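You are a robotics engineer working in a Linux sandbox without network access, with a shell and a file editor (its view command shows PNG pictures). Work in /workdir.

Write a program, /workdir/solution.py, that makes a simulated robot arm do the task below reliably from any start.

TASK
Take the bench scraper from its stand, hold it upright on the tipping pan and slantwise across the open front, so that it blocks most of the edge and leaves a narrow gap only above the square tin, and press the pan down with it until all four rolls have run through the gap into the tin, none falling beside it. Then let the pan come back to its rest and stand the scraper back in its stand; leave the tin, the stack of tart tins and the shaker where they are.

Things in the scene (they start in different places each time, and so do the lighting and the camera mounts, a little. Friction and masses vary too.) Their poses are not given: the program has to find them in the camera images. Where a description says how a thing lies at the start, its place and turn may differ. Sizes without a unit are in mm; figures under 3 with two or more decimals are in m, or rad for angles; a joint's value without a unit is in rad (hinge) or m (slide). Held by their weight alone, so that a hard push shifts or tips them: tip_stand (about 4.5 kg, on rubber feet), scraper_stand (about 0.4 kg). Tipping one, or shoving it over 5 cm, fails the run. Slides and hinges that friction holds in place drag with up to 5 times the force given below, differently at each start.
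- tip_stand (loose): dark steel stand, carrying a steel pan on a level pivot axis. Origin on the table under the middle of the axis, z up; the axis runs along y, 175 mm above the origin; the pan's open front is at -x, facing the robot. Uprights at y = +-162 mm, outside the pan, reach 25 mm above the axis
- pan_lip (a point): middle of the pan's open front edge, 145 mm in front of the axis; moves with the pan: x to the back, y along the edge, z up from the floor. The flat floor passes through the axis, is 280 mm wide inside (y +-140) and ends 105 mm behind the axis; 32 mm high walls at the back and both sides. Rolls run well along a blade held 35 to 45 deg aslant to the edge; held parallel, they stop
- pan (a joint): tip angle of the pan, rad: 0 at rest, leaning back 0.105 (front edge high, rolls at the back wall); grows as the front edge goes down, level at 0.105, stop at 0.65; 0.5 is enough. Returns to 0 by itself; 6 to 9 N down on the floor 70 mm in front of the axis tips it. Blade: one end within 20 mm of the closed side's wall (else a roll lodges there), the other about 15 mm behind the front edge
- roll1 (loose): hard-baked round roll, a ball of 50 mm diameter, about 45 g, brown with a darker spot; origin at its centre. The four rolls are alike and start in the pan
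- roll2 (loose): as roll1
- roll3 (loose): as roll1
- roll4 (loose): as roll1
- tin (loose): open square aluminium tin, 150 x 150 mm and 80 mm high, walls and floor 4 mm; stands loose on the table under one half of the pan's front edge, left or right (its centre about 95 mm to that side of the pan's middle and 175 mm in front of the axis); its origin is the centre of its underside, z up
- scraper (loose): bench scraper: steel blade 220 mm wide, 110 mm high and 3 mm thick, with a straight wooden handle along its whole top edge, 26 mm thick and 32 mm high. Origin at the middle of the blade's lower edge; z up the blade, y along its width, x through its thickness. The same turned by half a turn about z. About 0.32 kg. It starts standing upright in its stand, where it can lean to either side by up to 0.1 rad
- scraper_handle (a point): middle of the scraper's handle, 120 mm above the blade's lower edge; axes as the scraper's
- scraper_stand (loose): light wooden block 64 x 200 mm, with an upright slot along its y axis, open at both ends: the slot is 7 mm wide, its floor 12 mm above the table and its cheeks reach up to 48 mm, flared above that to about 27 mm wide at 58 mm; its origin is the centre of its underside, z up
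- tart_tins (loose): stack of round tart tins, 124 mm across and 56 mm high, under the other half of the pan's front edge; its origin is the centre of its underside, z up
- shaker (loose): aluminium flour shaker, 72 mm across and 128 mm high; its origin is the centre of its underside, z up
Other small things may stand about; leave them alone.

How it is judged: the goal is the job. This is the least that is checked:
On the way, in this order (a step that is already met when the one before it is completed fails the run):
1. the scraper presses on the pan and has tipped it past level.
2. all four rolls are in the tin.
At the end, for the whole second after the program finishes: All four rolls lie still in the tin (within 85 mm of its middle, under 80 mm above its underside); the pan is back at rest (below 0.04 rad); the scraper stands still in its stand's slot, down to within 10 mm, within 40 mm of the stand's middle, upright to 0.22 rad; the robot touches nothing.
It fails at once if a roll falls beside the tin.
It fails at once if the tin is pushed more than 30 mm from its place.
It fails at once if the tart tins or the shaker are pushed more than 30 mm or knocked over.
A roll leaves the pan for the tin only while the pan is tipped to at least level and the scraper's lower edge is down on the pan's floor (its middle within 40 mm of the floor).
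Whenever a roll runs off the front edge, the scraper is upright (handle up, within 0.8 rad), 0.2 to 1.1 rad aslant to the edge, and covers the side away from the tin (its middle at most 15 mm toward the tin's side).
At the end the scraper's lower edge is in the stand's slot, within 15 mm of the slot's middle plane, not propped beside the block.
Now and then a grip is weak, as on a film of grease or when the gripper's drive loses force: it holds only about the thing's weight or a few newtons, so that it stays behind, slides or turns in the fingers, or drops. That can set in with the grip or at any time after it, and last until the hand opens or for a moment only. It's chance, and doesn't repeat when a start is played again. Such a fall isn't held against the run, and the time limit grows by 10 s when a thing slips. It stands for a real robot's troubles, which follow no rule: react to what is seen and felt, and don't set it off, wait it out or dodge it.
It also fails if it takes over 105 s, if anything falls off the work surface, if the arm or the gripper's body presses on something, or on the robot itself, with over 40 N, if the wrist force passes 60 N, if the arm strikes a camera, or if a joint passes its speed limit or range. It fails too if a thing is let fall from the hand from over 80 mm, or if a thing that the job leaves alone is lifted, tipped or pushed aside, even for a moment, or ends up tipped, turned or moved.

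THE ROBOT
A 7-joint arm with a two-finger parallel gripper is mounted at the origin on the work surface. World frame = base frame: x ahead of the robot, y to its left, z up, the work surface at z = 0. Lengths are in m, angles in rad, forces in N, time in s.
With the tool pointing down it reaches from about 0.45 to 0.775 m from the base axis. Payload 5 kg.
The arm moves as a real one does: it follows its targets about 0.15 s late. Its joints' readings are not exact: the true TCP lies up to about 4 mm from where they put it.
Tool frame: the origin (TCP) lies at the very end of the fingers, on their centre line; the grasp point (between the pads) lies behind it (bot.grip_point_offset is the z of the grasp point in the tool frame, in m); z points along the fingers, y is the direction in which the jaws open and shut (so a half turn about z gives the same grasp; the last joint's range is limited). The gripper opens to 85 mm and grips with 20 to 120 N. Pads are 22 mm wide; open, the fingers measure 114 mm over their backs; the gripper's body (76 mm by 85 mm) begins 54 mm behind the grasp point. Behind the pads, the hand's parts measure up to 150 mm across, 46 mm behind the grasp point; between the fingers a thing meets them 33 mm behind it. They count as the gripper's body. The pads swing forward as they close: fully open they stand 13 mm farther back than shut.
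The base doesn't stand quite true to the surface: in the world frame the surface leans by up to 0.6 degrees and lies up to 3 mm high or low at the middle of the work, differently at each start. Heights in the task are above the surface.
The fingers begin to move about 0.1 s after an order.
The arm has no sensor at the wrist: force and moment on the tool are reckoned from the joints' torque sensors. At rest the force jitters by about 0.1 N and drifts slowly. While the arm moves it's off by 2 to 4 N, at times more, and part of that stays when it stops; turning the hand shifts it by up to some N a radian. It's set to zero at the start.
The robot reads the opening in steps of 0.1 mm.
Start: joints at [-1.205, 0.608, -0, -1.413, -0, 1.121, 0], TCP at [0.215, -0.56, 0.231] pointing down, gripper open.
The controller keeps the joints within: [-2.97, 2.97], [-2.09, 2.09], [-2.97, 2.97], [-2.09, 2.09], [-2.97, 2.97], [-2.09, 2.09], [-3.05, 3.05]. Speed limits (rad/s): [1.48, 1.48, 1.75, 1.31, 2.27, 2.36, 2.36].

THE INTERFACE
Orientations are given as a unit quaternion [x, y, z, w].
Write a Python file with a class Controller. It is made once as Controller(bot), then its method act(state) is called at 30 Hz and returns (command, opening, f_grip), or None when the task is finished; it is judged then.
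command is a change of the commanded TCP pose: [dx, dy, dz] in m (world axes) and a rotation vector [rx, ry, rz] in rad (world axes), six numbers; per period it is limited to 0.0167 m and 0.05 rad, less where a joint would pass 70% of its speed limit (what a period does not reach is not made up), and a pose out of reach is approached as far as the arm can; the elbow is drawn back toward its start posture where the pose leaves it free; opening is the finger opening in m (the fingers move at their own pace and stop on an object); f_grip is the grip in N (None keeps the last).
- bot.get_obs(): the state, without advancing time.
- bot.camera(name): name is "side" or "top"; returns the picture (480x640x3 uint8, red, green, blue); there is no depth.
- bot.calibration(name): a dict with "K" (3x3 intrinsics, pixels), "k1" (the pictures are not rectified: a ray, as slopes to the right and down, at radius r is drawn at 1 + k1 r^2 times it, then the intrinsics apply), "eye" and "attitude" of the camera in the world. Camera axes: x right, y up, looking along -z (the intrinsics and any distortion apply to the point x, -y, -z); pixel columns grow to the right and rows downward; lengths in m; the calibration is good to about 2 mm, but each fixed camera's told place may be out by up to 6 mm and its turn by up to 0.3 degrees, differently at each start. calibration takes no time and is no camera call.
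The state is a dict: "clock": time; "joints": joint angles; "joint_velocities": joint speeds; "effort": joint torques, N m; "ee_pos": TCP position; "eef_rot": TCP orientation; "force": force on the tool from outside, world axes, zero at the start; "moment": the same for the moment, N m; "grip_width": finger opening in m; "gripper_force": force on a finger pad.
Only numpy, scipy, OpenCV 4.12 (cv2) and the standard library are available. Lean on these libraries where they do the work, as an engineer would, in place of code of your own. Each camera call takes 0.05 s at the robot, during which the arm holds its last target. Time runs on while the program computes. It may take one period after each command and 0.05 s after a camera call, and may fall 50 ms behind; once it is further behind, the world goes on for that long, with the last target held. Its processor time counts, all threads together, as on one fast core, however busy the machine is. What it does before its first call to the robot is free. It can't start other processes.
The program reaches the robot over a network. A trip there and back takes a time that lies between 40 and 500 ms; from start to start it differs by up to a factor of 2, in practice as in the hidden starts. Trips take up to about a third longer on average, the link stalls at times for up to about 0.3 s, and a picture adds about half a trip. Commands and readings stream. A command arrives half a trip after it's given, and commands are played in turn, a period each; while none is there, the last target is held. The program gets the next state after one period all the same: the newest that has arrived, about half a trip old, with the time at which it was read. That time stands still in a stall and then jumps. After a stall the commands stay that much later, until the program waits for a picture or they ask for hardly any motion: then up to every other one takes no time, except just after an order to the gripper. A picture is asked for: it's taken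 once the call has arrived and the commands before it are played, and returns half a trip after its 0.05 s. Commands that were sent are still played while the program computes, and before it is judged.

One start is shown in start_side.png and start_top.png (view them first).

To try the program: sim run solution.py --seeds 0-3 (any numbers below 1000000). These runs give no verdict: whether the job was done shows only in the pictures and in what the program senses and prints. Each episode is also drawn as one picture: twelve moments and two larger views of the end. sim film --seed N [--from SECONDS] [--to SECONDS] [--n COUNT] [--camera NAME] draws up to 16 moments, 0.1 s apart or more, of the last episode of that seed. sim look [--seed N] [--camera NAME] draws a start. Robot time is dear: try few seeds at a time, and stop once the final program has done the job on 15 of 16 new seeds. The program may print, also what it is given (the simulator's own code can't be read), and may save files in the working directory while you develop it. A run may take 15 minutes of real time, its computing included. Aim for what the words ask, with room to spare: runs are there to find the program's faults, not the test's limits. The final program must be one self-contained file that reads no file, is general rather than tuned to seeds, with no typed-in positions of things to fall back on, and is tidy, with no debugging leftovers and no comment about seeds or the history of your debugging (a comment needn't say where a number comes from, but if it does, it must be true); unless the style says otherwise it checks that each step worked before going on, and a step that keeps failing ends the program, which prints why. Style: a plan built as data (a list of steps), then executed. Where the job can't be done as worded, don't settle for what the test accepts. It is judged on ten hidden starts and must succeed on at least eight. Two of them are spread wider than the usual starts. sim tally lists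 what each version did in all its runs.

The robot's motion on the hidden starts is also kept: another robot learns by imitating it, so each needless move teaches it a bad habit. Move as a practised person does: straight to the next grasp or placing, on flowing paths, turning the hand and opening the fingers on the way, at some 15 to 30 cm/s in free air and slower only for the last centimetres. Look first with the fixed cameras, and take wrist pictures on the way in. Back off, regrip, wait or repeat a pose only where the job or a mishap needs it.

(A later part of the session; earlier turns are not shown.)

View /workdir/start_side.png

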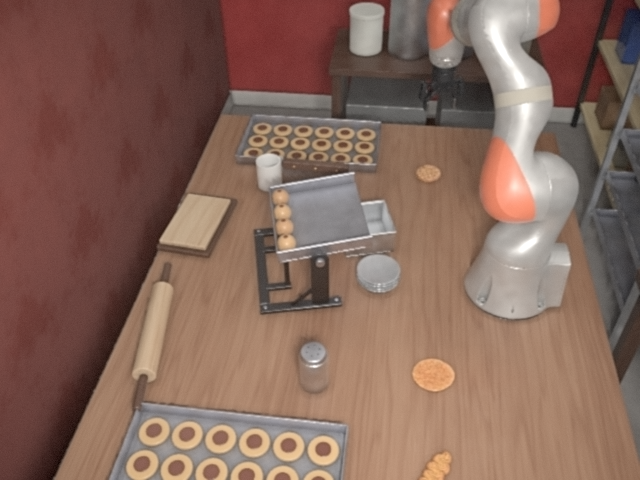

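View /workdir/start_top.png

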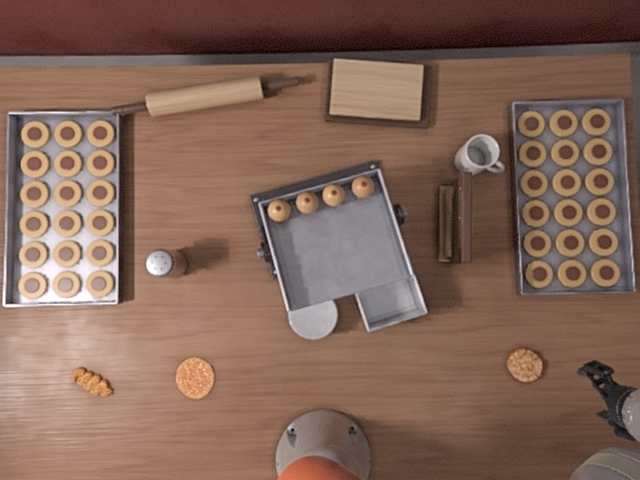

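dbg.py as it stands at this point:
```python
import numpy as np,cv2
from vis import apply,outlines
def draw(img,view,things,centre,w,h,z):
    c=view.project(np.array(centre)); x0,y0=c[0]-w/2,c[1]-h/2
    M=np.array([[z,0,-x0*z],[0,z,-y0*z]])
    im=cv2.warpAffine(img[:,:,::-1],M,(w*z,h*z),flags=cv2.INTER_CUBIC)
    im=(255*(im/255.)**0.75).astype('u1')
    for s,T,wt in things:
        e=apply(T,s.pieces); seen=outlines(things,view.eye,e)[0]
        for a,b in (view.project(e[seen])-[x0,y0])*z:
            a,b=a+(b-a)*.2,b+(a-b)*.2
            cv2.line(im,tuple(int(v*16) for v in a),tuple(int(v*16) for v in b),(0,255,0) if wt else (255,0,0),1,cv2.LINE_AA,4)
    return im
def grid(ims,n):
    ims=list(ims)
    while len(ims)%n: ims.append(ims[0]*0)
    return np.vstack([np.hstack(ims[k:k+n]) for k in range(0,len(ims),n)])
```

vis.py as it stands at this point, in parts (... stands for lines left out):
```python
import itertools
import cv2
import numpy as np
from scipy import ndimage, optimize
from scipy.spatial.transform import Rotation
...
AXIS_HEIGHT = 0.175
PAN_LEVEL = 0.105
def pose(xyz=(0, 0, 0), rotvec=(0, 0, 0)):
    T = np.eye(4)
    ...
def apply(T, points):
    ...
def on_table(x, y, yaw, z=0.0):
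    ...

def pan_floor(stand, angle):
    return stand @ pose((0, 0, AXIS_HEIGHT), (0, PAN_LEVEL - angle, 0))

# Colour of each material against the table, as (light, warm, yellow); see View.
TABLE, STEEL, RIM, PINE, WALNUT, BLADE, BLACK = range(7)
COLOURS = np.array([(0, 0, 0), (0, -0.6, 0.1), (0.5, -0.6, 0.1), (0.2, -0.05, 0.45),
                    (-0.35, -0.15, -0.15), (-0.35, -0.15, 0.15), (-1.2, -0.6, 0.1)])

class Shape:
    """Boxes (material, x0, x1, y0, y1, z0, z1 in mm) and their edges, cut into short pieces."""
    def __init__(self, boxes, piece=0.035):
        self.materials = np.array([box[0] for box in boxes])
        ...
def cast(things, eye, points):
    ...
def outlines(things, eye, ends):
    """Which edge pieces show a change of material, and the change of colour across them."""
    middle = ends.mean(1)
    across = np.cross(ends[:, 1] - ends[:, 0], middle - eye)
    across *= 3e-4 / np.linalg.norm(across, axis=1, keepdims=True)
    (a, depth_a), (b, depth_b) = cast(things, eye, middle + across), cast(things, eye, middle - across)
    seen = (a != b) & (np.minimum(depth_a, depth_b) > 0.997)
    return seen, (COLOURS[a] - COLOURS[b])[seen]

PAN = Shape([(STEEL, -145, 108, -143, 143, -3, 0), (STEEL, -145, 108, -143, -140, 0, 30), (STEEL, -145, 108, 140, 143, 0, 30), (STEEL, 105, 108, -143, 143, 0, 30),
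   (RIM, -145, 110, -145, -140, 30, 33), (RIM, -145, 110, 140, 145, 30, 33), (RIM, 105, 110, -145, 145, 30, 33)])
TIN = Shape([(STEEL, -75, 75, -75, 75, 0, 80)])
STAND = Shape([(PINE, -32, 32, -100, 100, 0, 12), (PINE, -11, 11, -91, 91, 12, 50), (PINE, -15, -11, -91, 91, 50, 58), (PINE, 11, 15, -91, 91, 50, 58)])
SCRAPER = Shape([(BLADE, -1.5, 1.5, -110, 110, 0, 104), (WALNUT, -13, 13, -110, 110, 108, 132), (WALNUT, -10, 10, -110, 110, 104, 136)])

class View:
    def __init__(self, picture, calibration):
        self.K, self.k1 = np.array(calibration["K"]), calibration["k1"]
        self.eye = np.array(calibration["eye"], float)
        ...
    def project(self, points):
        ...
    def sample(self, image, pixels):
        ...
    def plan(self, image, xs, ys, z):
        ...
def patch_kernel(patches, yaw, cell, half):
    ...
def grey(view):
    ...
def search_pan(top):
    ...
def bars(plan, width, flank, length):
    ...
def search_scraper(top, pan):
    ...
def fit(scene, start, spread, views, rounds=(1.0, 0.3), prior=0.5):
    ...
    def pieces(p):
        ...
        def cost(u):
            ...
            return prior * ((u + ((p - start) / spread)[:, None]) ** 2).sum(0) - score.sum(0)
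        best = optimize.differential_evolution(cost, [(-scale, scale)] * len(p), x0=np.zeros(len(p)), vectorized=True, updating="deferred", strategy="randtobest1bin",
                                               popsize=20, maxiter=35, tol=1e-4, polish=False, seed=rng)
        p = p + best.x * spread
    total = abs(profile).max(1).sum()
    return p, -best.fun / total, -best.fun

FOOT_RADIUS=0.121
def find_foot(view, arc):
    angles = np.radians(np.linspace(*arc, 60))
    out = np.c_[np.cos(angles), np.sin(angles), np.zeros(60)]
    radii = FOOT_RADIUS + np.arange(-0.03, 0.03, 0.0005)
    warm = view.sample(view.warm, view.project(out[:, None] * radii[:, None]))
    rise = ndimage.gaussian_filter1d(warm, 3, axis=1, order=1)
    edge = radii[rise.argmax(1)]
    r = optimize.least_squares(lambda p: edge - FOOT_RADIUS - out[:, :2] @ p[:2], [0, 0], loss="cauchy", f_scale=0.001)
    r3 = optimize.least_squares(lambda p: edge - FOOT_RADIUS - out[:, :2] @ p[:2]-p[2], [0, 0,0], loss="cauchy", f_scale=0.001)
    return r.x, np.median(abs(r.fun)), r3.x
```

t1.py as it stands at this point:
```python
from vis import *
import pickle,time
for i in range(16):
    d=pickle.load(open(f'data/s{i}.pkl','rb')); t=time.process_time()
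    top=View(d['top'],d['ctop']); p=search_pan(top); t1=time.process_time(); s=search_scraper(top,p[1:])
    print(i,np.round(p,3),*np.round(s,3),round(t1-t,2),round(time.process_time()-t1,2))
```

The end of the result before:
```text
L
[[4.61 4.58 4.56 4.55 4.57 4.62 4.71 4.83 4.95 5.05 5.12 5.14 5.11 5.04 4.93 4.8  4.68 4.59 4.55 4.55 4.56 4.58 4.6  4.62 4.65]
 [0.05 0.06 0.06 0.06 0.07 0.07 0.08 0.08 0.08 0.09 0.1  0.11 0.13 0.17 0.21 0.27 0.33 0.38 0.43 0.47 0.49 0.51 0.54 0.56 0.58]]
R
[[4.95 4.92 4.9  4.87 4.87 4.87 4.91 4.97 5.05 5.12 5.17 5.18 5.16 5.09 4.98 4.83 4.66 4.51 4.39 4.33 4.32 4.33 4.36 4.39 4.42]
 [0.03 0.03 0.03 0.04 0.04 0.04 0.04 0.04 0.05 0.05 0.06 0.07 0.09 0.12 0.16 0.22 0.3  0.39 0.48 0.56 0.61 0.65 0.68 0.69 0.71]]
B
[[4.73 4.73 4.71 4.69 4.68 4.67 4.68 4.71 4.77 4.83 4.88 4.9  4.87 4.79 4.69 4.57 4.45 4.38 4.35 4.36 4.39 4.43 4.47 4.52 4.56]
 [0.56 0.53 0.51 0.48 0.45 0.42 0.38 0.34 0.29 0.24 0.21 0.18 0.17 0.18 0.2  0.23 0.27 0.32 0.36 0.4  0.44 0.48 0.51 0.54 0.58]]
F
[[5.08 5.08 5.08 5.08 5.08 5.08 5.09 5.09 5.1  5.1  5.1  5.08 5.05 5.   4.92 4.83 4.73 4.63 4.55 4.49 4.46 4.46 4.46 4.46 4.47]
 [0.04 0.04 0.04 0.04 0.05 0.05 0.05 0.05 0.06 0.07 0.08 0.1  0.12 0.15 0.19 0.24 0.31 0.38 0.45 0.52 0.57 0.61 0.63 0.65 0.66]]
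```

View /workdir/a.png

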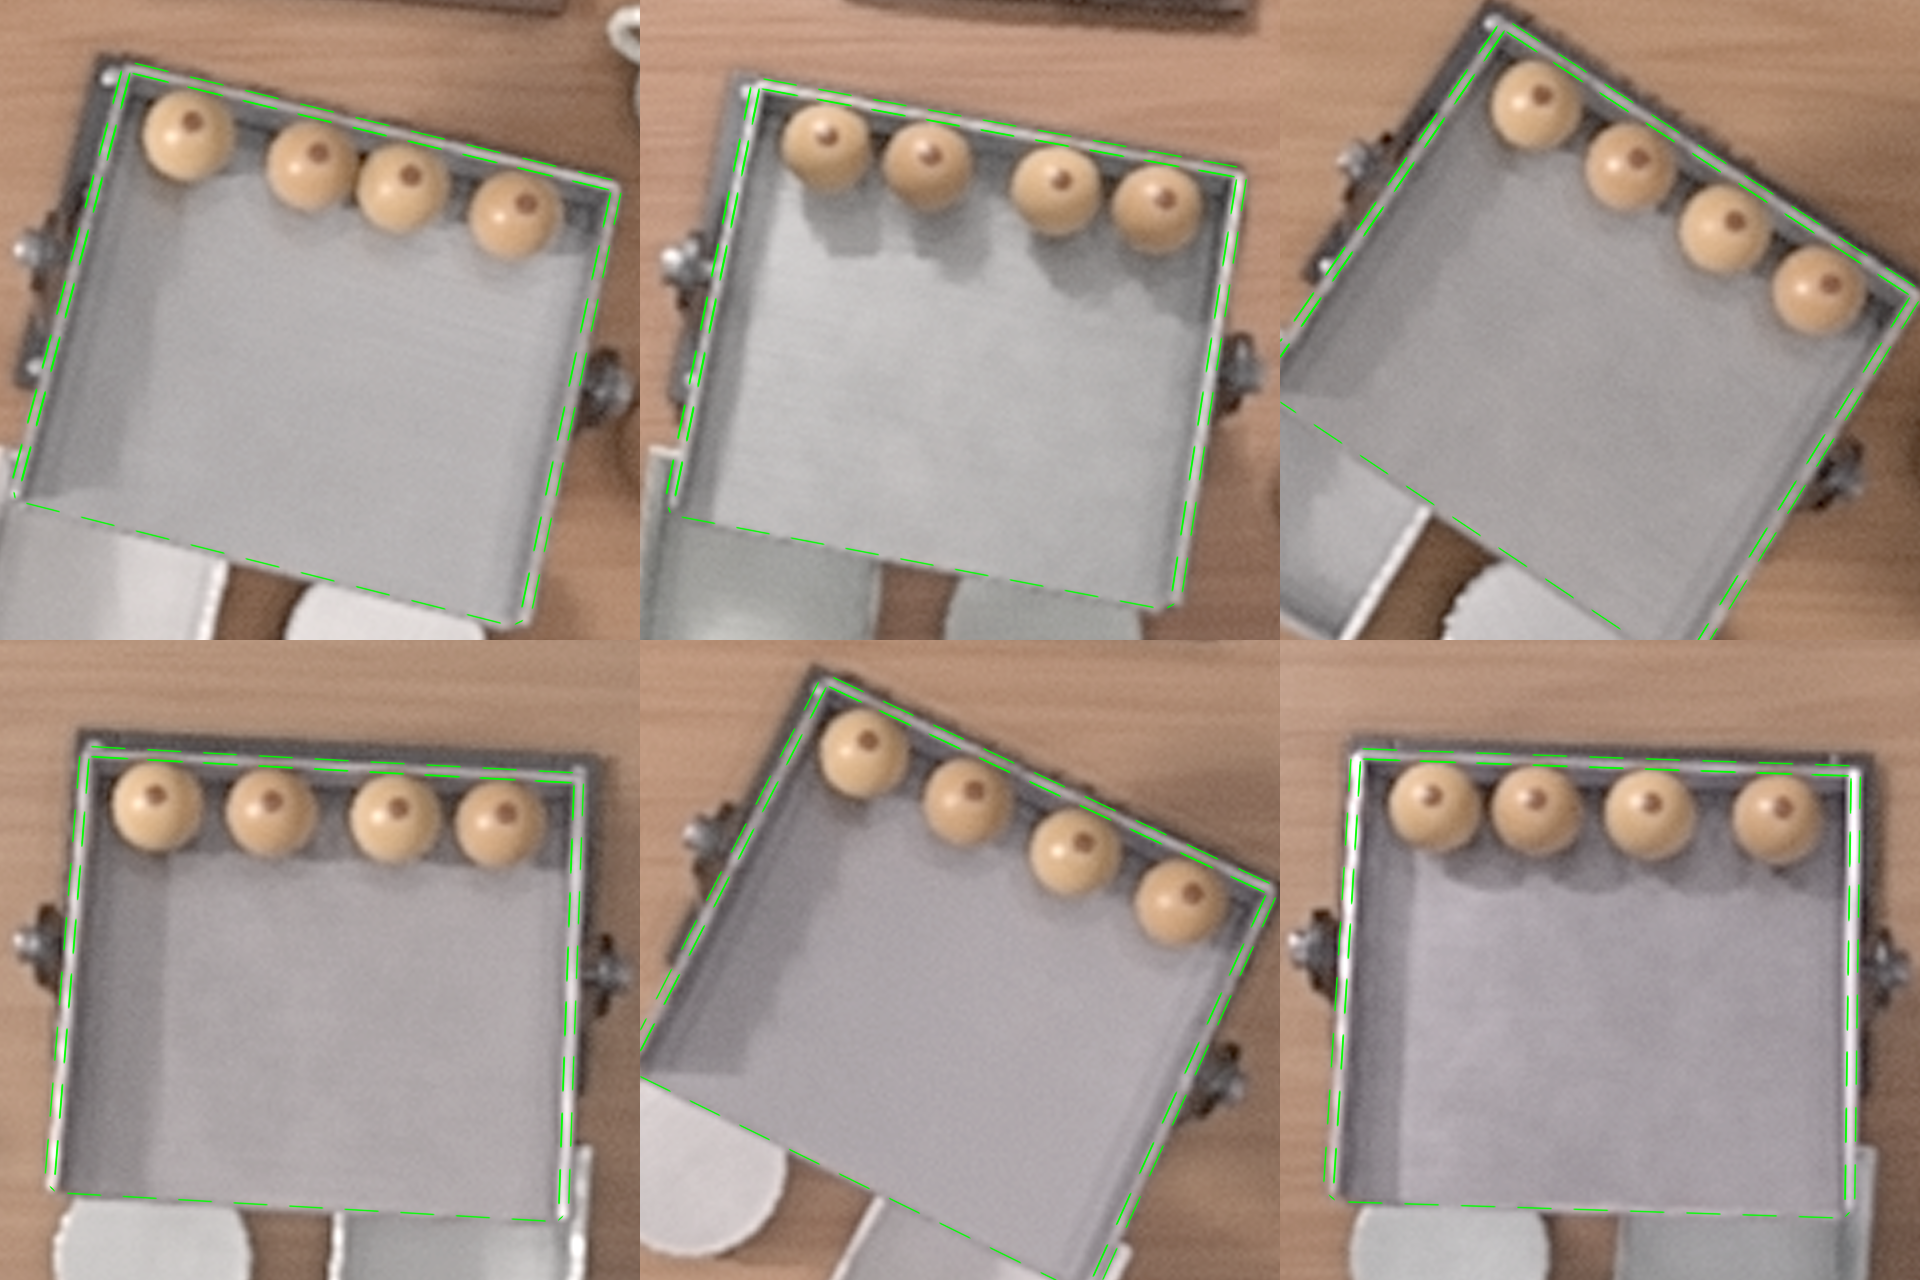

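```bash
cd /workdir; python3 - <<'E'
s=open('vis.py').read()
s=s.replace("(RIM, -145, 110, -145, -140, 30, 33), (RIM, -145, 110, 140, 145, 30, 33), (RIM, 105, 110, -145, 145, 30, 33)","(RIM, -145, 109, -144, -139, 30, 33), (RIM, -145, 109, 139, 144, 30, 33), (RIM, 104, 109, -144, 144, 30, 33)")
s=s[:s.index('FOOT_RADIUS')]+'''
FOOT_RADIUS=0.121
def find_foot(view, arc):
    angles = np.radians(np.linspace(*arc, 60))
    out = np.c_[np.cos(angles), np.sin(angles), np.zeros(60)]
    radii = FOOT_RADIUS + np.arange(-0.03, 0.03, 0.0005)
    warm = view.sample(view.warm, view.project(out[:, None] * radii[:, None]))
    edge = radii[ndimage.gaussian_filter1d(warm, 3, axis=1, order=1).argmax(1)]
    r = optimize.least_squares(lambda p: edge - FOOT_RADIUS - out[:, :2] @ p, [0, 0], loss="cauchy", f_scale=0.001)
    return np.r_[r.x,0]

def align(view, true, apparent):
    pixels = view.project(np.array(apparent))
    eye, R = view.eye, view.R
    def misfit(u):
        view.eye, view.R = eye + 0.0035 * u[:3], pose(rotvec=0.003 * u[3:])[:3, :3] @ R
        return np.r_[(view.project(np.array(true)) - pixels).ravel() / 0.4, u]
    misfit(optimize.least_squares(misfit, np.zeros(6)).x)

def survey(top):
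    align(top,[np.zeros(3)],[find_foot(top,(-90,90))])
    p=search_pan(top)
    pt,q1,_=fit(lambda p:[(PAN,pan_floor(on_table(*p),0),1)],p[1:],[.015,.015,.06],[top])
    pan=on_table(*pt)
    metal=[top.sample(grey(top),top.project(apply(pan,[[(x,sg*y,.07) for x in np.arange(-.245,-.18,.005)] for y in np.arange(.02,.17,.005)]))).mean() for sg in(1,-1)]
    side=1 if metal[0]>metal[1] else -1
    tin,q2,_=fit(lambda p:[(TIN,pan@on_table(*p),1),(PAN,pan_floor(pan,0),0)],[-.175,side*.095,0],[.025,.025,.15],[top])
    def ss(p):
        S=on_table(*p[:3]); return [(STAND,S,1),(SCRAPER,S@pose((0,p[3],.012),(0,p[4],0)),1),(PAN,pan_floor(pan,0),0)]
    res=[]
    for c in search_scraper(top,pt):
        n=np.array([np.cos(c[3]),np.sin(c[3])]); xy=np.array(c[1:3]); xy+=n*.012*np.sign(n@(xy-top.eye[:2]))
        res.append(fit(ss,[*xy,c[3],0,0],[.02,.02,.07,.02,.11],[top]))
    return pt,side,tin,res,metal,q1,q2
'''
open('vis.py','w').write(s)
E
cat > t5.py <<'E'
from vis import *
from dbg import *
import pickle,time
np.set_printoptions(suppress=True,linewidth=200);B=[]
for i in range(16):
    d=pickle.load(open(f'data/s{i}.pkl','rb')); t=time.process_time()
    top=View(d['top'],d['ctop']); pt,side,tin,res,metal,q1,q2=survey(top)
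    print(i,pt.round(3),side,tin.round(3),np.round(metal,2),np.round([q1,q2],2),res[0][0].round(3),[np.round(r[1:],2) for r in res],round(time.process_time()-t,2))
    p=res[0][0];S=on_table(*p[:3])
    B+=[draw(d['top'],top,[(STAND,S,1),(SCRAPER,S@pose((0,p[3],.012),(0,p[4],0)),1)],[*p[:2],.07],60,120,4)]
cv2.imwrite('b.png',grid(B,8))
E
python3 t5.py
```

View /workdir/b.png

```text
0 [ 0.63  -0.124 -0.252] 1 [-0.189  0.088  0.028] [0.99 0.54] [0.86 0.7 ] [ 0.423  0.335  1.377  0.007 -0.009] [array([ 0.76, 18.44]), array([0.3 , 3.25]), array([0.3 , 5.35])] 1.47
1 [ 0.625 -0.087 -0.209] 1 [-0.179  0.091  0.061] [0.96 0.46] [0.89 0.89] [ 0.628  0.293  1.633  0.004 -0.021] [array([ 0.91, 18.31]), array([0.4 , 6.69]), array([0.3 , 2.02])] 1.43
2 [ 0.563 -0.119 -0.574] 1 [-0.184  0.091  0.052] [1.   0.58] [0.84 0.7 ] [ 0.551  0.322  1.662  0.005 -0.055] [array([ 0.77, 15.29]), array([0.25, 2.62]), array([0.47, 8.73])] 1.46
3 [ 0.603  0.01  -0.033] -1 [-0.174 -0.1   -0.01 ] [0.61 1.  ] [0.87 0.97] [ 0.504 -0.292  1.643  0.003  0.003] [array([ 0.79, 16.42]), array([0.54, 9.97]), array([0.37, 6.32])] 1.36
4 [ 0.61  -0.115 -0.443] -1 [-0.18  -0.101 -0.041] [0.48 1.  ] [0.85 0.99] [ 0.454  0.327  1.775 -0.001 -0.109] [array([ 0.63, 14.76]), array([0.51, 9.57]), array([0.32, 5.89])] 1.51
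5 [ 0.611  0.027 -0.049] -1 [-0.178 -0.094 -0.056] [0.52 0.98] [0.85 0.86] [ 0.515 -0.443  1.593 -0.003 -0.015] [array([ 0.69, 15.08]), array([0.49, 9.12]), array([0.43, 8.24])] 1.59
6 [ 0.646 -0.035 -0.052] 1 [-0.18   0.09   0.021] [0.97 0.49] [0.81 0.79] [ 0.619  0.287  1.536  0.006 -0.021] [array([ 0.82, 14.91]), array([0.35, 5.26]), array([0.47, 7.11])] 1.56
7 [ 0.592 -0.001 -0.466] 1 [-0.185  0.095 -0.04 ] [1.   0.62] [0.78 0.93] [ 0.452 -0.398  1.326  0.006 -0.007] [array([ 0.89, 18.01]), array([0.29, 4.58]), array([0.03, 0.3 ])] 1.5
8 [0.613 0.023 0.069] 1 [-0.174  0.097 -0.027] [1.   0.65] [0.84 1.  ] [ 0.557  0.307  1.382  0.005 -0.002] [array([ 0.76, 18.97]), array([ 0.6, 10.1]), array([0.23, 4.4 ])] 1.5
9 [0.6   0.052 0.257] -1 [-0.177 -0.097  0.058] [0.57 0.98] [0.88 0.99] [ 0.582 -0.311  1.565 -0.004  0.005] [array([ 0.9 , 17.02]), array([0.39, 3.69]), array([0.42, 6.27])] 1.45
10 [0.671 0.031 0.009] -1 [-0.18  -0.103  0.063] [0.59 0.99] [0.89 0.72] [ 0.596 -0.296  1.755 -0.003  0.003] [array([ 0.88, 18.8 ]), array([0.29, 4.7 ]), array([0.37, 6.7 ])] 1.41
11 [ 0.619 -0.086 -0.15 ] -1 [-0.182 -0.1   -0.   ] [0.41 1.  ] [0.91 0.99] [ 0.427  0.318  1.351  0.007 -0.042] [array([ 0.76, 16.  ]), array([0.32, 2.73]), array([0.57, 6.32])] 1.43
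12 [ 0.611 -0.072 -0.07 ] -1 [-0.187 -0.095  0.042] [0.49 1.  ] [0.88 0.94] [ 0.588  0.374  1.712  0.002 -0.02 ] [array([ 0.8 , 15.61]), array([0.24, 2.27]), array([ 0.49, 11.27])] 1.39
13 [ 0.596 -0.005 -0.033] 1 [-0.186  0.101  0.001] [1.   0.52] [0.83 0.98] [ 0.481  0.39   1.679 -0.007 -0.01 ] [array([ 0.87, 18.77]), array([0.25, 2.44]), array([0.25, 2.29])] 1.48
14 [ 0.629 -0.016  0.197] 1 [-0.183  0.097  0.011] [1.   0.51] [0.88 0.83] [ 0.398  0.286  1.815  0.005 -0.009] [array([ 0.84, 18.76]), array([0.44, 7.86]), array([0.41, 7.06])] 1.55
15 [ 0.635 -0.072 -0.196] 1 [-0.183  0.1    0.061] [1.   0.48] [0.92 0.79] [ 0.528  0.283  1.364 -0.009 -0.019] [array([ 0.88, 17.25]), array([0.29, 3.05]), array([0.26, 1.73])] 1.64
```

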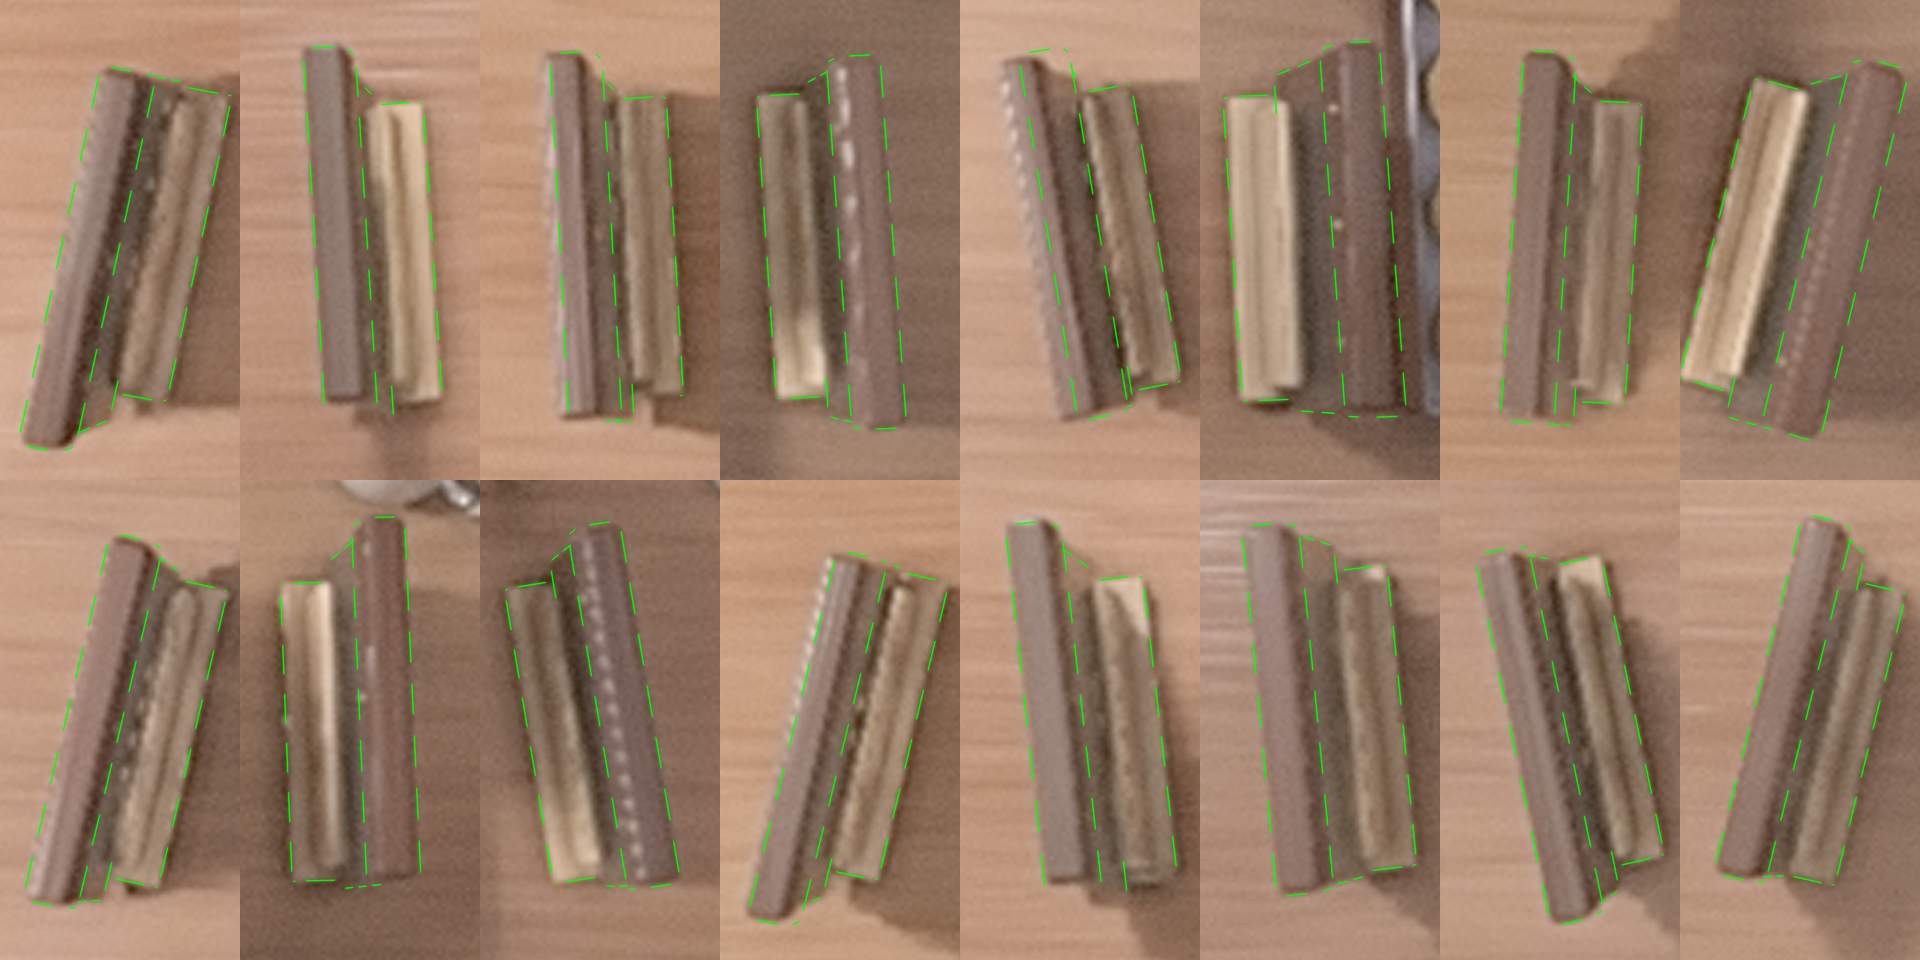

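```bash
cd /workdir; sed -i 's/(PINE, -11, 11, -91, 91, 12, 50), (PINE, -15, -11, -91, 91, 50, 58), (PINE, 11, 15, -91, 91, 50, 58)\]/(PINE, -15, -10, -91, 91, 12, 58), (PINE, 10, 15, -91, 91, 12, 58)]/; s/(-0.35, -0.15, -0.15), (-0.35, -0.15, 0.15)/(-0.25, -0.2, -0.2), (-0.35, -0.15, 0.15)/' vis.py; python3 t5.py | cut -c1-170
cat > mot.py <<'E'

DT=1/30
GRIP=pose((0,0,0.097),(0,0,0))@np.array([[0,1,0,0],[1,0,0,0],[0,0,-1,0],[0,0,0,1.]])
def up(T,dz): return pose((0,0,dz))@T
def joints_of(P,R):
    w=P-0.2994*R[:,:,2]-[0,0,.36]
    r=np.hypot(w[:,0],w[:,1]);D=np.linalg.norm(w,axis=1)
    q4=np.arccos(np.clip((D*D-.42**2-.4**2)/(2*.42*.4),-1,1))
    q2=np.arctan2(r,w[:,2])-np.arctan2(.4*np.sin(q4),.42+.4*np.cos(q4))
    q1=np.arctan2(w[:,1],w[:,0])
    return np.c_[q1,q2,q4,q2+q4]
def route(way):
    """way: (pose, speed, blend)"""
    from scipy.interpolate import PchipInterpolator
    Ts=np.array([w[0] for w in way]); P=Ts[:,:3,3]
    rot=Rotation.from_matrix(Ts[:,:3,:3])
    steps=np.vstack([np.zeros(3),np.cumsum((rot[1:]*rot[:-1].inv()).as_rotvec(),0)])
    cyl=np.c_[np.hypot(P[:,0],P[:,1]),np.arctan2(P[:,1],P[:,0]),P[:,2]]
    L=np.r_[0,np.cumsum(np.linalg.norm(np.diff(P,axis=0),axis=1)+0.02*np.linalg.norm(np.diff(steps,axis=0),axis=1)+1e-6)]
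    s=np.linspace(0,L[-1],max(int(L[-1]/.001),20))
    ev=lambda s:np.stack([np.interp(s,L,c) for c in np.c_[cyl,L].T],-1)
    pts=ev(s)
    for k in range(1,len(way)-1):
        b=min(way[k][2],L[k]-L[k-1]-way[k-1][2]*0,L[k+1]-L[k])
        if b<=0: continue
        d0,d1=(cyl[k]-cyl[k-1])/(L[k]-L[k-1]),(cyl[k+1]-cyl[k])/(L[k+1]-L[k])
        pts[:,:3]+=(np.maximum(b-abs(s-L[k]),0)**2/(4*b))[:,None]*(d1-d0)
    Pp=np.c_[pts[:,0]*np.cos(pts[:,1]),pts[:,0]*np.sin(pts[:,1]),pts[:,2]]
    from scipy.spatial.transform import Slerp
    leg=np.clip(np.searchsorted(L,s)-1,0,len(way)-2)
    f=(s-L[leg])/np.diff(L)[leg]
    Rr=Slerp(np.arange(len(way)),rot)(np.clip(leg+f*f*(3-2*f),0,len(way)-1))
    return timed(Pp,Rr,np.array([w[1] for w in way])[leg+1])
def timed(P,R,speed,accel=0.7):
    from scipy.spatial.transform import Slerp
    ds=np.linalg.norm(np.diff(P,axis=0),axis=1); da=(R[1:]*R[:-1].inv()).magnitude()
    dq=abs(np.diff(joints_of(P,R.as_matrix()),axis=0))
    dt=np.max([ds/speed[1:],da/1.0,(dq/[.85,.85,.75,1.3]).max(1),(da+dq[:,0])/1.5],0)+1e-9
    ds=np.hypot(ds,0.15*da)+1e-9
    v=ds/dt; v=np.r_[0,np.minimum(v[1:],v[:-1]),0]
    for i in range(1,len(v)): v[i]=min(v[i],np.sqrt(v[i-1]**2+2*accel*ds[i-1]))
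    for i in range(len(v)-2,-1,-1): v[i]=min(v[i],np.sqrt(v[i+1]**2+2*accel*ds[i]))
    t=np.r_[0,np.cumsum(2*ds/(v[1:]+v[:-1]))]
    u=np.interp(np.linspace(0,t[-1],int(np.ceil(t[-1]/DT))+1)[1:],t,np.arange(len(t)))
    out=np.tile(np.eye(4),(len(u),1,1))
    out[:,:3,3]=np.stack([np.interp(u,np.arange(len(t)),c) for c in P.T],-1)
    out[:,:3,:3]=Slerp(np.arange(len(t)),R)(u).as_matrix()
    return out
def blade_on_pan(pan,side,angle,gap=0.009,slant=np.radians(40),wedge=0.007):
    F=pan_floor(pan,angle)
    far=np.array([-.128+.22*np.sin(slant),-side*(.14-gap),wedge]); near=np.array([-.128,far[1]+side*.22*np.cos(slant),0])
    far,near=apply(F,[far,near])
    y=(far-near)/np.linalg.norm(far-near); x=np.cross(y,[0,0,1]); x/=np.linalg.norm(x)
    T=np.eye(4);T[:3,:3]=np.c_[x,y,np.cross(x,y)];T[:3,3]=(far+near)/2
    return T
FLIP=pose(rotvec=(0,0,np.pi))
import pickle
class Controller:
    def __init__(s,bot):
        s.bot=bot; s.log=[]; s.pics=[]; s.open=.085; s.g=s.run(); s.tag=''
    def look(s,n):
        im=s.bot.camera(n); s.pics.append((s.tag,n,im,s.bot.get_obs(),s.T.copy())); return View(im,s.bot.calibration(n))
    def act(s,st):
        s.st=st
        try: T=next(s.g)
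        except StopIteration:
            k='%d'%(s.bot.calibration('top')['eye'][0]*1e7); print('ID',k)
            pickle.dump(dict(log=s.log,pics=s.pics,ctop=s.bot.calibration('top'),cside=s.bot.calibration('side'),sv=s.sv),open(f'/workdir/data/t{k}.pkl','wb')); return None
        c=np.r_[T[:3,3]-s.T[:3,3],Rotation.from_matrix(T[:3,:3]@s.T[:3,:3].T).as_rotvec()]; s.T=T
        s.log.append((s.tag,st,T,s.open))
        return c,s.open,100.
    def hold(s,t):
        for _ in range(int(t*30)): yield s.T
    def both(s,tag):
        s.tag=tag; yield from s.hold(.2); s.look('top'); s.look('side')
    def run(s):
        s.T=pose(s.st['ee_pos'],Rotation.from_quat(s.st['eef_rot']).as_rotvec())
        s.look('side')
        pt,side,tin,res,*_=s.sv=survey(s.look('top')); pan=on_table(*pt); p=max(res,key=lambda r:r[2])[0]
        S=on_table(*p[:3])@pose((0,p[3],.012))
        G=S@GRIP
        if G[:2,0]@G[:2,3]<0: G=G@FLIP
        s.open=.062; s.tag='reach'
        a=s.T.copy(); a[2,3]=.30; a[:3,3]=pose(rotvec=(0,0,.2))[:3,:3]@a[:3,3]
        yield from route([(s.T,0,0),(a,.3,.1),(up(G,.19),.3,.11),(up(G,.04),.25,0),(G,.1,0)])
        yield from s.hold(.15); s.open=0; s.tag='close'; yield from s.hold(1.)
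        B=lambda th,**k:blade_on_pan(pan,side,th,**k)@GRIP
        if B(0)[:2,0]@G[:2,0]<0: B=lambda th,**k:blade_on_pan(pan,side,th,**k)@GRIP@FLIP
        s.tag='carry'
        H=up(B(0,gap=.017),.045)
        yield from route([(G,0,0),(up(G,.05),.12,0),(up(G,.255),.3,.08),(up(H,G[2,3]+.255-H[2,3]),.3,.03),(H,.2,0)])
        yield from s.both('hover')
        s.tag='lower'
        yield from route([(H,0,0),(up(B(0,gap=.017),.022),.1,.01),(B(0),.06,0)])
        yield from s.both('down')
        s.tag='tip'
        for th in np.interp(np.arange(0,4,DT),[0,.5,2.8,4],[0,.105,.3,.48]): yield B(th)
        yield from s.hold(1)
        yield from s.both('tipped')
        s.tag='untip'
        for th in np.interp(np.arange(0,1.5,DT),[0,1.5],[.48,0]): yield B(th)
        s.tag='back'
        yield from route([(s.T,0,0),(up(H,G[2,3]+.255-H[2,3]),.2,.03),(up(G,.255),.3,.08),(up(G,.07),.25,0)])
        yield from s.both('over')
        s.tag='insert'
        yield from route([(s.T,0,0),(up(G,.001),.07,0)])
        yield from s.hold(.5); s.open=.062; s.tag='open'; yield from s.hold(.6)
        yield from route([(s.T,0,0),(up(G,.09),.2,0)])
        yield from s.both('end')
E
cat > go.sh <<'E'
#!/bin/bash
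# go.sh prog seeds
sim run $1 --seeds $2 > log; cat log
python3 - <<'P'
import re,os
for blk in re.split(r'(?m)^(?=seed \d+:)',open('log').read()):
    m=re.match(r'seed (\d+):.*?ID (\d+)',blk,re.S)
    if m: os.rename(f'data/t{m[2]}.pkl',f'data/r{m[1]}.pkl')
P
E
chmod +x go.sh; cat vis.py mot.py > dev.py; time ./go.sh dev.py 2-3
```

```text
0 [ 0.63  -0.124 -0.252] 1 [-0.189  0.088  0.028] [0.99 0.54] [0.86 0.7 ] [ 0.422  0.333  1.379  0.006 -0.016] [array([ 0.69, 20.64]), array([0.25, 3.08]), array([0.26, 6
1 [ 0.625 -0.087 -0.209] 1 [-0.179  0.091  0.061] [0.96 0.46] [0.89 0.89] [ 0.628  0.293  1.641  0.004 -0.023] [array([ 0.89, 23.78]), array([0.27, 5.85]), array([0.25, 1
2 [ 0.563 -0.119 -0.574] 1 [-0.184  0.091  0.052] [1.   0.58] [0.84 0.7 ] [ 0.551  0.32   1.657  0.004 -0.043] [array([ 0.81, 20.96]), array([0.31, 3.55]), array([0.39, 7
3 [ 0.603  0.01  -0.033] -1 [-0.174 -0.1   -0.01 ] [0.61 1.  ] [0.87 0.97] [ 0.504 -0.291  1.643  0.003 -0.005] [array([ 0.91, 24.23]), array([ 0.55, 14.08]), array([0.33
4 [ 0.61  -0.115 -0.443] -1 [-0.18  -0.101 -0.041] [0.48 1.  ] [0.85 0.99] [ 0.454  0.326  1.778 -0.001 -0.043] [array([ 0.76, 21.26]), array([ 0.52, 12.56]), array([0.37
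5 [ 0.611  0.027 -0.049] -1 [-0.178 -0.094 -0.056] [0.52 0.98] [0.85 0.86] [ 0.515 -0.443  1.587 -0.003 -0.011] [array([ 0.74, 21.51]), array([ 0.39, 10.41]), array([ 0.3
6 [ 0.646 -0.035 -0.052] 1 [-0.18   0.09   0.021] [0.97 0.49] [0.81 0.79] [ 0.619  0.286  1.532  0.006 -0.02 ] [array([ 0.77, 19.  ]), array([0.35, 8.77]), array([0.4 , 8
7 [ 0.592 -0.001 -0.466] 1 [-0.185  0.095 -0.04 ] [1.   0.62] [0.78 0.93] [ 0.452 -0.397  1.326  0.006 -0.017] [array([ 0.91, 24.67]), array([0.34, 5.96]), array([0.23, 2
8 [0.613 0.023 0.069] 1 [-0.174  0.097 -0.027] [1.   0.65] [0.84 1.  ] [ 0.555  0.306  1.402  0.003 -0.032] [array([ 0.78, 22.28]), array([0.36, 9.  ]), array([0.27, 6.76
9 [0.6   0.052 0.257] -1 [-0.177 -0.097  0.058] [0.57 0.98] [0.88 0.99] [ 0.583 -0.311  1.567 -0.003  0.013] [array([ 0.89, 23.39]), array([0.28, 3.33]), array([0.2 , 4.5
10 [0.671 0.031 0.009] -1 [-0.18  -0.103  0.063] [0.59 0.99] [0.89 0.72] [ 0.596 -0.296  1.754 -0.003  0.003] [array([ 0.95, 26.44]), array([0.33, 6.68]), array([0.3 , 7.
11 [ 0.619 -0.086 -0.15 ] -1 [-0.182 -0.1   -0.   ] [0.41 1.  ] [0.91 0.99] [ 0.427  0.318  1.359  0.007 -0.043] [array([ 0.82, 22.6 ]), array([0.26, 3.07]), array([0.56,
12 [ 0.611 -0.072 -0.07 ] -1 [-0.187 -0.095  0.042] [0.49 1.  ] [0.88 0.94] [ 0.588  0.372  1.708  0.001 -0.014] [array([ 0.75, 19.21]), array([0.29, 3.97]), array([ 0.38
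13 [ 0.596 -0.005 -0.033] 1 [-0.186  0.101  0.001] [1.   0.52] [0.83 0.98] [ 0.482  0.388  1.677 -0.007 -0.004] [array([ 0.84, 21.44]), array([0.28, 3.32]), array([0.23, 
14 [ 0.629 -0.016  0.197] 1 [-0.183  0.097  0.011] [1.   0.51] [0.88 0.83] [ 0.398  0.285  1.812  0.005 -0.013] [array([ 0.85, 24.82]), array([0.26, 6.4 ]), array([0.3 , 
15 [ 0.635 -0.072 -0.196] 1 [-0.183  0.1    0.061] [1.   0.48] [0.92 0.79] [ 0.528  0.281  1.365 -0.01  -0.018] [array([ 0.83, 20.57]), array([0.25, 2.99]), array([0.18, 
seed 2: stopped at 24.73 s: the force at the wrist passed 60 N (24.73 s, 0.35 s of it while the program computed)
  peaks (forces smoothed over 0.04 s; joint_speed as a share of its limit): {'wrist_N': 71.63, 'joint_speed': 0.32}
seed 3: stopped at 23.03 s: the force at the wrist passed 60 N (23.03 s, 0.38 s of it while the program computed)
  peaks (forces smoothed over 0.04 s; joint_speed as a share of its limit): {'wrist_N': 60.46, 'joint_speed': 0.31}
seed 2 drawn, picture: /workdir/pics/film_20_2.png
seed 3 drawn, picture: /workdir/pics/film_20_3.png
2 run

real	2m16.205s
user	0m0.123s
sys	0m0.075s
```

View /workdir/pics/film_20_2.png

View /workdir/pics/film_20_3.png

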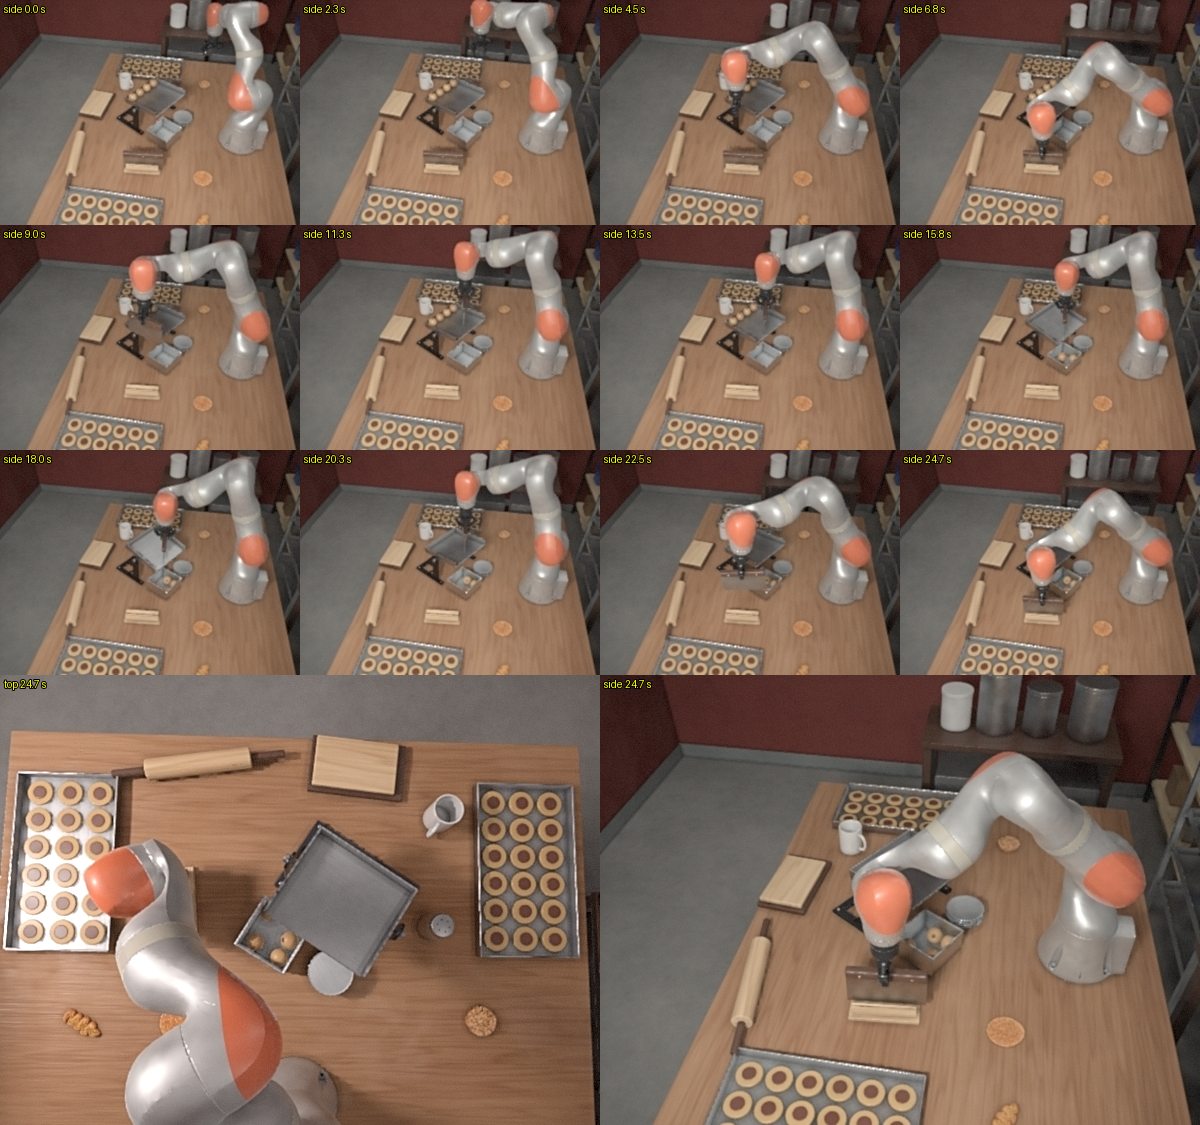

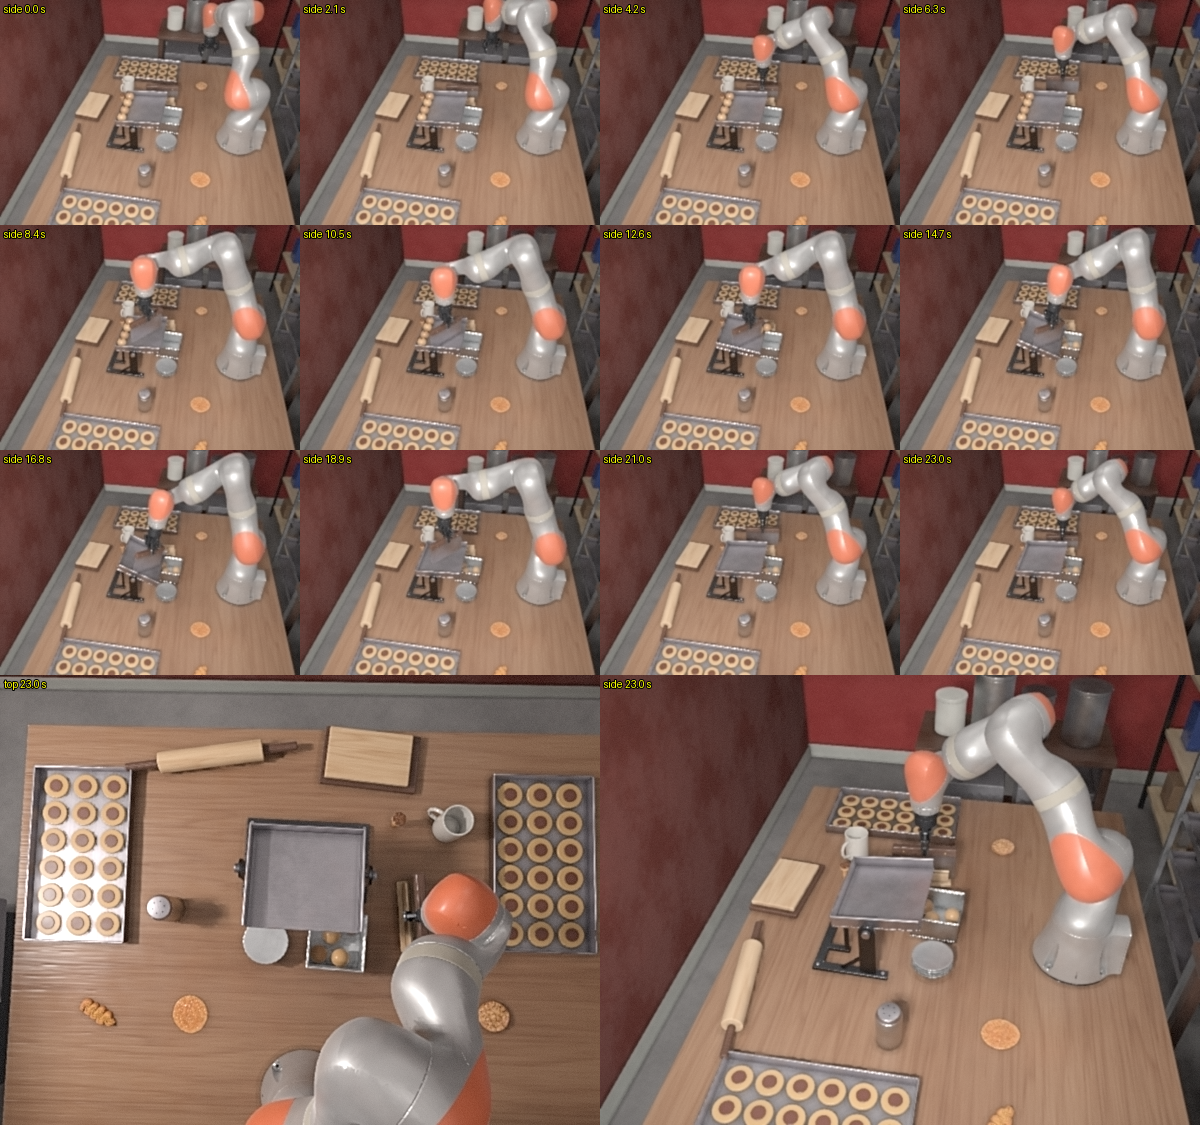

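```bash
cd /workdir; sim film --seed 2 --from 6.2 --to 8.4 --n 6 --camera side;  sim film --seed 3 --from 4 --to 6.2 --n 6 --camera top; sim film --seed 2 --from 23 --to 24.8 --n 4 --camera foo
```

```text
picture: /workdir/pics/part_0_2.png
picture: /workdir/pics/part_1_3.png
refused: cameras: side, top
```

View /workdir/pics/part_0_2.png

```bash
cd /workdir; python3 - <<'E'
s=open('mot.py').read()
s=s.replace("""        s.tag='insert'
        yield from route([(s.T,0,0),(up(G,.001),.07,0)])
""","""        s.tag='insert'; f0=s.st['force'][2]
        for T in route([(s.T,0,0),(up(G,.001),.015,0)]):
            yield T
            if s.st['force'][2]-f0>10:
                yield from s.both('hit'); return
""").replace("        s.tag='carry'\n","        yield from s.both('closed'); s.tag='carry'\n")
open('mot.py','w').write(s)
E
cat vis.py mot.py > dev.py; ./go.sh dev.py 2
cat > plot.py <<'E'
import pickle,sys,numpy as np
from scipy.spatial.transform import Rotation as R
np.set_printoptions(suppress=True,linewidth=200,precision=1)
d=pickle.load(open(f'data/r{sys.argv[1]}.pkl','rb'))
n=int(sys.argv[2]); lo,hi=(float(sys.argv[3]),float(sys.argv[4])) if len(sys.argv)>3 else (0,999)
for tag,st,T,o in d['log'][::n]:
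    if lo<=st['clock']<=hi: print(f"{st['clock']:.2f} {tag:7s}",st['ee_pos']*1e3,'e',(st['ee_pos']-T[:3,3])*1e3,(R.from_quat(st['eef_rot'])*R.from_matrix(T[:3,:3]).inv()).as_rotvec()*1e3,'F',st['force'],'M',st['moment']*10,'w %.1f g %.0f'%(st['grip_width']*1e3,st['gripper_force']))
E
python3 plot.py 2 7
```

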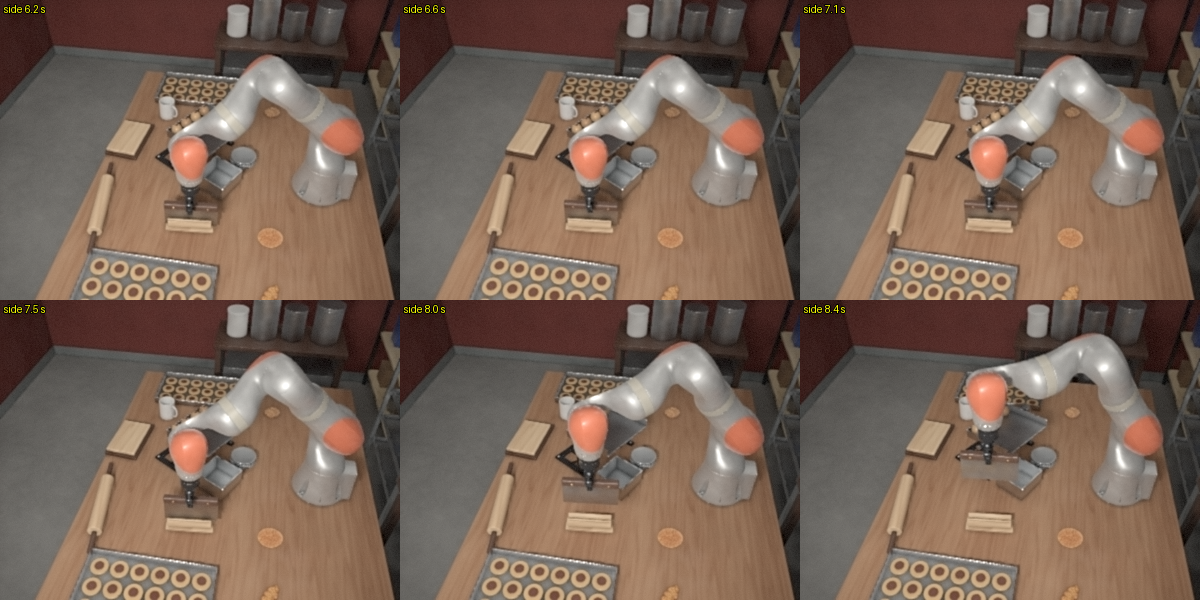

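```text
seed 2: stopped at 27.05 s: the force at the wrist passed 60 N (27.05 s, 0.33 s of it while the program computed)
  peaks (forces smoothed over 0.04 s; joint_speed as a share of its limit): {'wrist_N': 60.46, 'joint_speed': 0.32}
seed 2 drawn, picture: /workdir/pics/film_21_2.png
1 run
Traceback (most recent call last):
  File "/workdir/plot.py", line 4, in <module>
    d=pickle.load(open(f'data/r{sys.argv[1]}.pkl','rb'))
                  ~~~~^^^^^^^^^^^^^^^^^^^^^^^^^^^^^^^^^
FileNotFoundError: [Errno 2] No such file or directory: 'data/r2.pkl'
```

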